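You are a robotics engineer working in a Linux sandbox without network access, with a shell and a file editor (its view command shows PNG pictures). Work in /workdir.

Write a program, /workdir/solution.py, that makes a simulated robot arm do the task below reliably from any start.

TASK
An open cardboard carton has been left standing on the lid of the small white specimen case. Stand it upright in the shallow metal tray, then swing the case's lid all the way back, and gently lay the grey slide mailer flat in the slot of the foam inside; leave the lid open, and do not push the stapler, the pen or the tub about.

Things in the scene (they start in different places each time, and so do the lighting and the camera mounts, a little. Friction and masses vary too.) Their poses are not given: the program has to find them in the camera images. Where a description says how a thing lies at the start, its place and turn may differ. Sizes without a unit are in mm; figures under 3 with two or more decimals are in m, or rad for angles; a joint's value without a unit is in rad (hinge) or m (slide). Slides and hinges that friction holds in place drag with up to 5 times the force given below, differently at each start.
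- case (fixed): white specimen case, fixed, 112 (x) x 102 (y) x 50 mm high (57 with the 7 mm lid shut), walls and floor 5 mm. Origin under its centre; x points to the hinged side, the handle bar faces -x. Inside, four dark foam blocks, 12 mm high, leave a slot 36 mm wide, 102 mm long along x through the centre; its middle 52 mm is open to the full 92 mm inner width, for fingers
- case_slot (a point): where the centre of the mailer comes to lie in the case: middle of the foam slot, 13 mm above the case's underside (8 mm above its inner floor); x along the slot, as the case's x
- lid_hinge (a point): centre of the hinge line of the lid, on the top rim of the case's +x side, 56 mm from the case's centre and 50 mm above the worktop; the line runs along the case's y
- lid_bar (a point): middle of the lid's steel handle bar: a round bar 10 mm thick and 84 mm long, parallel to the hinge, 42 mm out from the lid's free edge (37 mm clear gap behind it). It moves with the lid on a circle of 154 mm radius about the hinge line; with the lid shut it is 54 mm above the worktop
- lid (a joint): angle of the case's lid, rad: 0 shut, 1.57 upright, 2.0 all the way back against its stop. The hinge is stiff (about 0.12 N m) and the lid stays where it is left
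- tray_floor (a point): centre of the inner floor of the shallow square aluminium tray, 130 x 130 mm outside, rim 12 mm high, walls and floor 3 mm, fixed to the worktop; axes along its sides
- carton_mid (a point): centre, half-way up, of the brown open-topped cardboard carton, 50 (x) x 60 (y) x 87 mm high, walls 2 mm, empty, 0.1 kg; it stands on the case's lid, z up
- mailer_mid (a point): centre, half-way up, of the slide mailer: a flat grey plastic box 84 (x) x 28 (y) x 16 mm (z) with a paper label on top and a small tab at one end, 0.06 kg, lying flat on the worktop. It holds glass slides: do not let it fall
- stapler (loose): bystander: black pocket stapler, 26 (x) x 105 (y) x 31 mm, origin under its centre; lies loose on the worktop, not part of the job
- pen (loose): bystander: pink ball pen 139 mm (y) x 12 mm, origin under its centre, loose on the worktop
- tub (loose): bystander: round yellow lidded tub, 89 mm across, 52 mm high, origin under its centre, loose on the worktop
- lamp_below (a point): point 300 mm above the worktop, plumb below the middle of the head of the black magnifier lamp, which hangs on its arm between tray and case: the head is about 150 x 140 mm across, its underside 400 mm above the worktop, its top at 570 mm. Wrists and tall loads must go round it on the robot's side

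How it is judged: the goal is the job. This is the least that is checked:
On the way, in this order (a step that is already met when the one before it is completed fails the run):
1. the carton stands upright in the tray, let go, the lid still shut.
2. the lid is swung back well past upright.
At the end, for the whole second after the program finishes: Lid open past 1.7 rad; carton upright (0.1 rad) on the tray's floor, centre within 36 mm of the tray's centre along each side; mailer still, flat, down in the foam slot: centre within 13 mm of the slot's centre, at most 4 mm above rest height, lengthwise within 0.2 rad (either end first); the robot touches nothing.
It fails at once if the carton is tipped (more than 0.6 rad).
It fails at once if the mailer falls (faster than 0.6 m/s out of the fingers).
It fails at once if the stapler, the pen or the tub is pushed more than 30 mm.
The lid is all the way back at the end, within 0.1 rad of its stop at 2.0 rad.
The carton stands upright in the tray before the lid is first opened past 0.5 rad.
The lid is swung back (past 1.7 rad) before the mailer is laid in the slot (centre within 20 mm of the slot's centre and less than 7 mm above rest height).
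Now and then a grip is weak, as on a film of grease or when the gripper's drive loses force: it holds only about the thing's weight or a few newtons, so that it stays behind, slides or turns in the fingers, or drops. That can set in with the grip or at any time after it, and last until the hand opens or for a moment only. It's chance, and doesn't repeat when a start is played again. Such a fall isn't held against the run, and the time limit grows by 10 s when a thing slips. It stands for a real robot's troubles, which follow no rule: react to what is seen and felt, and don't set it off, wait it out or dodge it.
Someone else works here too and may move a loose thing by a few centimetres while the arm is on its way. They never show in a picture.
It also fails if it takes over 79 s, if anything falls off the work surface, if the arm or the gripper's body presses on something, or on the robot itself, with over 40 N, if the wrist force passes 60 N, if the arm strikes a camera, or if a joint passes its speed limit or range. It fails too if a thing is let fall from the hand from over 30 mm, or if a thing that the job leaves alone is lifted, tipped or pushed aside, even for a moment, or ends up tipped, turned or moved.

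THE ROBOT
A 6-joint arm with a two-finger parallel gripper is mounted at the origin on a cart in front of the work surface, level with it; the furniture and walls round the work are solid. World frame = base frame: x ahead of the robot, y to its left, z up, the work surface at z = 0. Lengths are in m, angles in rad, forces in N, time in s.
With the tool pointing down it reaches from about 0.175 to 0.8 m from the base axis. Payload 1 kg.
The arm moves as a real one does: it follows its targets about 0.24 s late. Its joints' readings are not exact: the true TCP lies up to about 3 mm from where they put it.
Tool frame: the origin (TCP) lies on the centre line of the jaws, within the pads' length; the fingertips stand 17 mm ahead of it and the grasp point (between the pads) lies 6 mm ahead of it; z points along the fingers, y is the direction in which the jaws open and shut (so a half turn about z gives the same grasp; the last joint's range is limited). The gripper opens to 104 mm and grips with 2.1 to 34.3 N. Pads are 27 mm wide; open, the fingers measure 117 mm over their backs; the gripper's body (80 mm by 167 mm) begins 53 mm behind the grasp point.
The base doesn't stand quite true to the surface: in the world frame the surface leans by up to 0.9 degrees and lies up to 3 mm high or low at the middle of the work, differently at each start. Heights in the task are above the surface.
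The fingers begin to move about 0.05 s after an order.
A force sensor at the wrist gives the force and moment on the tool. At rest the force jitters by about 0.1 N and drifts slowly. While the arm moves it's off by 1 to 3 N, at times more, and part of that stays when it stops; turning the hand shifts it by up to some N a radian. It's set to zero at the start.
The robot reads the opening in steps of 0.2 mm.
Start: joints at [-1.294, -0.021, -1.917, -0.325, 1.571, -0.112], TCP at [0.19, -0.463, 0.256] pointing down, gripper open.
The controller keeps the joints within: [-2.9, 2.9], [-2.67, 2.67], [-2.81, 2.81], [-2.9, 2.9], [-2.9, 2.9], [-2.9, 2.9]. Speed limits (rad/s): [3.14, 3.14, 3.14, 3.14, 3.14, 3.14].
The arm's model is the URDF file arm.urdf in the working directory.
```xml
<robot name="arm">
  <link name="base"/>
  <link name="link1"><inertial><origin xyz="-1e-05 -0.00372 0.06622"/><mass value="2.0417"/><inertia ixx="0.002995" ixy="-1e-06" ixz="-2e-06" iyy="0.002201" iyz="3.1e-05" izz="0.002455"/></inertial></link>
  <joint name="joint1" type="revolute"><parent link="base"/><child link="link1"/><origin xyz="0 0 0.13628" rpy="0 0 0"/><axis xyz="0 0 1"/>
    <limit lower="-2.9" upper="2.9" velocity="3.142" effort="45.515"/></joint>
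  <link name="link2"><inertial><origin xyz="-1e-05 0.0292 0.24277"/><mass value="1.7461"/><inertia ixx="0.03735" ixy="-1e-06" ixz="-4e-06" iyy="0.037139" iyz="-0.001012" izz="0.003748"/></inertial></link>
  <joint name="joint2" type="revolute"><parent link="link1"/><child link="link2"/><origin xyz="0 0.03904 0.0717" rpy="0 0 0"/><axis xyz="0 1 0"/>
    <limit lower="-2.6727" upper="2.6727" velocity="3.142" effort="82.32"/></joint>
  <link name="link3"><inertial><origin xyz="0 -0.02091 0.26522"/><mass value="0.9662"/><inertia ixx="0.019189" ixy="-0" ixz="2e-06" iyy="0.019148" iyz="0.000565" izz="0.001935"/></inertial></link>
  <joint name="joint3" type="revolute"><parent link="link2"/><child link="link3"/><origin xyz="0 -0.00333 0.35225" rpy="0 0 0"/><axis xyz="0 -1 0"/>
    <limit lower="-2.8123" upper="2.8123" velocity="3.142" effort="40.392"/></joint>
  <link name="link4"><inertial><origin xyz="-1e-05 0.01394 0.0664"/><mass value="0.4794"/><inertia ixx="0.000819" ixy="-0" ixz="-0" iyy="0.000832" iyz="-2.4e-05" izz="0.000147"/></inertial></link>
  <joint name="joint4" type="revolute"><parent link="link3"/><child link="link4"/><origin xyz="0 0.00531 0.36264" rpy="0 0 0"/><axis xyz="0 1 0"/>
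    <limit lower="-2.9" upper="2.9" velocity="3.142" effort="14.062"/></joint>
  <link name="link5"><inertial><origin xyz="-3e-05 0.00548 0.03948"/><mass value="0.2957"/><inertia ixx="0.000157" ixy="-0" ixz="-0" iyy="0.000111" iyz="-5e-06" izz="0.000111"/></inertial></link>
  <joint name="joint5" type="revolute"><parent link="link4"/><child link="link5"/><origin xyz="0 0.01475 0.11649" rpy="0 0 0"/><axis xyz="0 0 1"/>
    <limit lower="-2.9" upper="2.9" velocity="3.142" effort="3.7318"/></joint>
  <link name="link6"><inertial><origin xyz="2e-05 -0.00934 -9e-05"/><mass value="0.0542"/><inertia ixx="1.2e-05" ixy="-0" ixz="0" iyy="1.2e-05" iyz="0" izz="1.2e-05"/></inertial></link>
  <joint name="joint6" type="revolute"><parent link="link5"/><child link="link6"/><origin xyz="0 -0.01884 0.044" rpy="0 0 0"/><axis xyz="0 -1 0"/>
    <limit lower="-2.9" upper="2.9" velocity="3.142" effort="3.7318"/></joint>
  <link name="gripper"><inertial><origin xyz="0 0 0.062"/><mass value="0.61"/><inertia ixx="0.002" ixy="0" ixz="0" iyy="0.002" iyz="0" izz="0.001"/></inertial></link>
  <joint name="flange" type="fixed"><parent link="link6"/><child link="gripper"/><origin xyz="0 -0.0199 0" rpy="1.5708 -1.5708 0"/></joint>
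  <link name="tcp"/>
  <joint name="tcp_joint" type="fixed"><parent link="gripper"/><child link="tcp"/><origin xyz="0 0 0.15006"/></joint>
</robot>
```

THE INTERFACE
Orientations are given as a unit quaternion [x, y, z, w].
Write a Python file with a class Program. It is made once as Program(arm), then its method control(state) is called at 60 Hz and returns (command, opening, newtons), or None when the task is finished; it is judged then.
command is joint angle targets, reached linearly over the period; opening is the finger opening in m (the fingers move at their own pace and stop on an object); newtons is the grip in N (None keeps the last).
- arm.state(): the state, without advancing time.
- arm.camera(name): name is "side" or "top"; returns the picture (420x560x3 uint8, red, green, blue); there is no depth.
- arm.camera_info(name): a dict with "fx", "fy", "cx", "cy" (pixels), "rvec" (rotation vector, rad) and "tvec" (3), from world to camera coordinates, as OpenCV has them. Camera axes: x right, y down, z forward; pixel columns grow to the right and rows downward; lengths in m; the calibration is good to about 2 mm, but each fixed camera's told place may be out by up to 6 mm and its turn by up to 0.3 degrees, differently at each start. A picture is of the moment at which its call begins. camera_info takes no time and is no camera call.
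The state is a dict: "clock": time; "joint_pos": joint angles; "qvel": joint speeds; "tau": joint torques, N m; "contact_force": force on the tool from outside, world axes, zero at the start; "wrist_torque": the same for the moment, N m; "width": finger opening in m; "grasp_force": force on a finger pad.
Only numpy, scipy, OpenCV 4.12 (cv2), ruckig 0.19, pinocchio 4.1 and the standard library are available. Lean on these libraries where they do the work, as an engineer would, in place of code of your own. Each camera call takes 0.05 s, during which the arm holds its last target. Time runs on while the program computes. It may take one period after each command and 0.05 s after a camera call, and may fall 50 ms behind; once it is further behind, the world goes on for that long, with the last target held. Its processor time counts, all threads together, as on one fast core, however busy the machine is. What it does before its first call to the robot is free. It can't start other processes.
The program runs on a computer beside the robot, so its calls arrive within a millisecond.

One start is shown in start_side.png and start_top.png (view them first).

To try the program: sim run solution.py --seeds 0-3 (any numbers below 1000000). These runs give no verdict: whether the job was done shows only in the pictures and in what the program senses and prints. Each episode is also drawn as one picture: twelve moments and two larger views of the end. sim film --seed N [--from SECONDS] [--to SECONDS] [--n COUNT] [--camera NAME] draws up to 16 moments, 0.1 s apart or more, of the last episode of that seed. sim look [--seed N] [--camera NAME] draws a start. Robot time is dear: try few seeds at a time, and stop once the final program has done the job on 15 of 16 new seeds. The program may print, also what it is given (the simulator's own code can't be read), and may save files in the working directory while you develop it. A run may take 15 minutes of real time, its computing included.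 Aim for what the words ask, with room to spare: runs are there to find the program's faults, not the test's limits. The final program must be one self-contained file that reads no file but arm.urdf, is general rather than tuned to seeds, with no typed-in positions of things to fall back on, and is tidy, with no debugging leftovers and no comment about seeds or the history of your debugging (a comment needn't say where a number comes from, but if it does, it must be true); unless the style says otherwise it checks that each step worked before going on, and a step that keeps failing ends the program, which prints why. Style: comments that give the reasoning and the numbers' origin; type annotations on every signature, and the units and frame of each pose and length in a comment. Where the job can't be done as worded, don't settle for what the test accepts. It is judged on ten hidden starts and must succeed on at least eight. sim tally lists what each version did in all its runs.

View /workdir/start_side.png

View /workdir/start_top.png

```bash
cd /workdir; ls -la; sim --help; sim run --help; sim look --help; sim film --help; nproc; python3 --version
```

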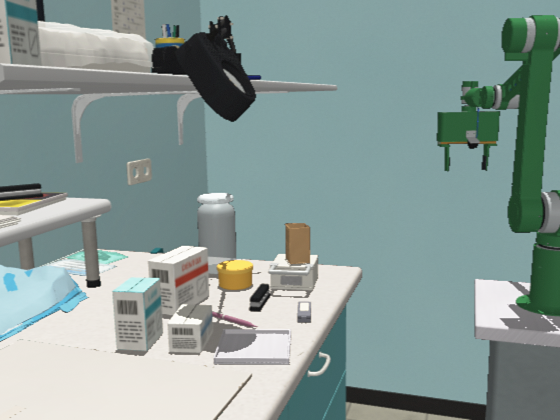

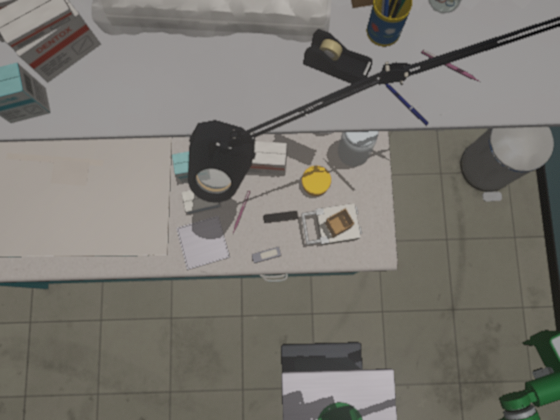

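```text
total 528
drwxr-xr-x  3 agent agent   4096 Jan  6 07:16 .
drwxr-xr-x 23 root  root    4096 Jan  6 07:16 ..
-rw-r--r--  1 agent agent   3043 Jan  1  1970 arm.urdf
drwxr-xr-x  2 agent agent   4096 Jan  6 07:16 pics
-rw-r--r--  1 agent agent 264284 Jan  1  1970 start_side.png
-rw-r--r--  1 agent agent 255587 Jan  1  1970 start_top.png
usage: sim [-h] {run,look,film,tally} ...

positional arguments:
  {run,look,film,tally}

options:
  -h, --help            show this help message and exit
usage: sim run [-h] [--seeds SEEDS] [--film] program

positional arguments:
  program

options:
  -h, --help     show this help message and exit
  --seeds SEEDS
  --film
usage: sim look [-h] [--seed SEED] [--camera CAMERA]

options:
  -h, --help       show this help message and exit
  --seed SEED
  --camera CAMERA
usage: sim film [-h] [--seed SEED] [--from START] [--to STOP] [--n N]
                [--camera CAMERA]

options:
  -h, --help       show this help message and exit
  --seed SEED
  --from START
  --to STOP
  --n N
  --camera CAMERA
4
Python 3.13.15
```

```bash
cd /workdir; cat arm.urdf | head -5; sim look --seed 0; sim look --seed 1 --camera top; ls -la pics; sim tally; python3 -c "import matplotlib" ; pip list 2>/dev/null
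```

```text
<robot name="arm">
  <link name="base"/>
  <link name="link1"><inertial><origin xyz="-1e-05 -0.00372 0.06622"/><mass value="2.0417"/><inertia ixx="0.002995" ixy="-1e-06" ixz="-2e-06" iyy="0.002201" iyz="3.1e-05" izz="0.002455"/></inertial></link>
  <joint name="joint1" type="revolute"><parent link="base"/><child link="link1"/><origin xyz="0 0 0.13628" rpy="0 0 0"/><axis xyz="0 0 1"/>
    <limit lower="-2.9" upper="2.9" velocity="3.142" effort="45.515"/></joint>
picture: /workdir/pics/look_1.png
picture: /workdir/pics/look_2.png
total 528
drwxr-xr-x 2 agent agent   4096 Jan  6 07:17 .
drwxr-xr-x 3 agent agent   4096 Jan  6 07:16 ..
-rw-r--r-- 1 agent agent 267156 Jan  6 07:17 look_1.png
-rw-r--r-- 1 agent agent 258084 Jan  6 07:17 look_2.png
no runs yet
Traceback (most recent call last):
  File "<string>", line 1, in <module>
    import matplotlib
ModuleNotFoundError: No module named 'matplotlib'
```

```bash
cd /workdir; mkdir -p dev/data; cat > dev/capture.py <<'E'
import numpy as np, cv2, pickle, time, os, glob
class Program:
    def __init__(self, arm):
        self.arm=arm
    def control(self, s):
        d={'state':s}
        for n in ('side','top'):
            d[n]=[self.arm.camera(n) for _ in range(2)]
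            d[n+'_info']=self.arm.camera_info(n)
        k=len(glob.glob('/workdir/dev/data/cap_*.pkl'))
        pickle.dump(d,open(f'/workdir/dev/data/cap_{k}.pkl','wb'))
        print(k,s,d['side_info'],d['top_info'])
        return None
E
time sim run dev/capture.py --seeds 0-0; ls dev/data pics
```

```text
seed 0: ran (1.5 s)
  peaks (forces smoothed over 0.04 s; joint_speed as a share of its limit): {'wrist_N': 0.28, 'joint_speed': 0.0}
  printed:
    0 {'clock': 0.0, 'joint_pos': array([-1.2917157 , -0.0191698 , -1.92031341, -0.3201076 ,  1.57237413,
           -0.11183514]), 'qvel': array([ 1.62252496e-03, -2.36912431e-03, -2.72802107e-04, -1.04607839e-02,
           -2.00436649e-03, -8.40125337e-05]), 'tau': array([-2.45783278e-02, -8.37943443e+00,  9.13300350e+00, -1.82724478e+00,
           -4.35068536e-03,  3.37112494e-03]), 'contact_force': array([0., 0., 0.]), 'wrist_torque': array([-7.25016618e-05, -1.02012154e-03,  6.17082131e-04]), 'grasp_force': 0.0, 'width': 0.103704} {'fx': 594.8583204556386, 'fy': 594.8583204556386, 'cx': 265.8928009331976, 'cy': 217.55870092403848, 'rvec': array([ 0.36274583, -2.22509854,  1.84553405]), 'tvec': array([0.59209395, 0.19081509, 1.27661953])} {'fx': 496.7162843254848, 'fy': 496.7162843254848, 'cx': 290.16130539809797, 'cy': 210.99328254894604, 'rvec': array([ 2.1247959 , -2.12046795,  0.18839232]), 'tvec': array([0.1332945 , 0.62996547, 1.38957684])}
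1 run
dev/data:
cap_0.pkl

pics:
look_1.png
look_2.png

real	0m5.259s
user	0m0.034s
sys	0m0.000s
```

```bash
cd /workdir; sim run dev/capture.py --seeds 1-11 | grep -v -e "^  " ; cat > dev/v.py <<'E'
import pickle,cv2,numpy as np
np.set_printoptions(precision=3,suppress=True)
T=[];S=[]
for k in range(12):
    d=pickle.load(open(f'dev/data/cap_{k}.pkl','rb'))
    for n in('side','top'):
        i=d[n+'_info'];R=cv2.Rodrigues(i['rvec'])[0];print(k,n,-R.T@i['tvec'],R[2],i['fx'],i['cx'],i['cy'], np.std(d[n][0].astype(float)-d[n][1])/1.41)
    T.append(cv2.resize(d['top'][0][120:300,150:420,::-1],None,fx=2.4,fy=2.4,interpolation=cv2.INTER_CUBIC))
    S.append(cv2.resize(d['side'][0][190:400,100:390,::-1],None,fx=2.2,fy=2.2,interpolation=cv2.INTER_CUBIC))
for nm,L in(('T',T),('S',S)):
    cv2.imwrite(f'dev/{nm}.png',np.vstack([np.hstack(L[i:i+3]) for i in range(0,12,3)]))
E
python3 dev/v.py
```

View /workdir/dev/T.png

View /workdir/dev/S.png

```text
seed 1: ran (1.5 s)
seed 2: ran (1.5 s)
seed 3: ran (1.5 s)
seed 4: ran (1.5 s)
seed 5: ran (1.5 s)
seed 6: ran (1.5 s)
seed 7: ran (1.5 s)
seed 8: ran (1.5 s)
seed 9: ran (1.5 s)
seed 10: ran (1.5 s)
seed 11: ran (1.5 s)
11 run
0 side [0.148 1.345 0.43 ] [ 0.328 -0.927 -0.182] 594.8583204556386 265.8928009331976 217.55870092403848 0.6462022892471208
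0 top [0.366 0.125 1.482] [ 0.182  0.006 -0.983] 496.7162843254848 290.16130539809797 210.99328254894604 0.623133376639818
1 side [0.171 1.354 0.444] [ 0.307 -0.931 -0.2  ] 594.8583204556386 265.8928009331976 217.55870092403848 0.6263824606248999
1 top [0.384 0.128 1.477] [ 0.146 -0.007 -0.989] 496.7162843254848 290.16130539809797 210.99328254894604 0.6516604161148232
2 side [0.169 1.344 0.446] [ 0.334 -0.923 -0.192] 594.8583204556386 265.8928009331976 217.55870092403848 0.6508683696015671
2 top [0.348 0.104 1.502] [ 0.18   0.013 -0.984] 496.7162843254848 290.16130539809797 210.99328254894604 0.6499799369465574
3 side [0.141 1.345 0.428] [ 0.344 -0.92  -0.188] 594.8583204556386 265.8928009331976 217.55870092403848 0.6358453772136128
3 top [0.345 0.113 1.492] [ 0.18   0.007 -0.984] 496.7162843254848 290.16130539809797 210.99328254894604 0.6394577126005414
4 side [0.158 1.356 0.444] [ 0.332 -0.925 -0.182] 594.8583204556386 265.8928009331976 217.55870092403848 0.6352067956860712
4 top [0.381 0.129 1.476] [ 0.175 -0.012 -0.984] 496.7162843254848 290.16130539809797 210.99328254894604 0.6291407819644963
5 side [0.176 1.338 0.441] [ 0.317 -0.927 -0.2  ] 594.8583204556386 265.8928009331976 217.55870092403848 0.6685297817805552
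5 top [0.342 0.106 1.5  ] [ 0.189  0.008 -0.982] 496.7162843254848 290.16130539809797 210.99328254894604 0.6557360639289078
6 side [0.155 1.343 0.452] [ 0.331 -0.921 -0.203] 594.8583204556386 265.8928009331976 217.55870092403848 0.6519365072366516
6 top [0.366 0.103 1.507] [ 0.164  0.007 -0.986] 496.7162843254848 290.16130539809797 210.99328254894604 0.6315390287327867
7 side [0.147 1.325 0.424] [ 0.339 -0.924 -0.176] 594.8583204556386 265.8928009331976 217.55870092403848 0.6347916086031788
7 top [0.356 0.118 1.471] [ 0.173 -0.015 -0.985] 496.7162843254848 290.16130539809797 210.99328254894604 0.7118396940665284
8 side [0.179 1.358 0.434] [ 0.322 -0.927 -0.191] 594.8583204556386 265.8928009331976 217.55870092403848 0.6222528422191013
8 top [0.349 0.134 1.494] [ 0.188 -0.016 -0.982] 496.7162843254848 290.16130539809797 210.99328254894604 0.6403578508941324
9 side [0.171 1.331 0.421] [ 0.339 -0.921 -0.191] 594.8583204556386 265.8928009331976 217.55870092403848 0.6101050567901236
9 top [0.355 0.129 1.5  ] [ 0.183  0.008 -0.983] 496.7162843254848 290.16130539809797 210.99328254894604 0.6528214537126524
10 side [0.151 1.348 0.411] [ 0.342 -0.926 -0.162] 594.8583204556386 265.8928009331976 217.55870092403848 0.636026949217311
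10 top [0.334 0.131 1.468] [ 0.205 -0.004 -0.979] 496.7162843254848 290.16130539809797 210.99328254894604 0.6521091103525862
11 side [0.167 1.367 0.43 ] [ 0.317 -0.931 -0.18 ] 594.8583204556386 265.8928009331976 217.55870092403848 0.6196498489963789
11 top [0.37  0.113 1.509] [ 0.165 -0.009 -0.986] 496.7162843254848 290.16130539809797 210.99328254894604 0.6013344840337046
```

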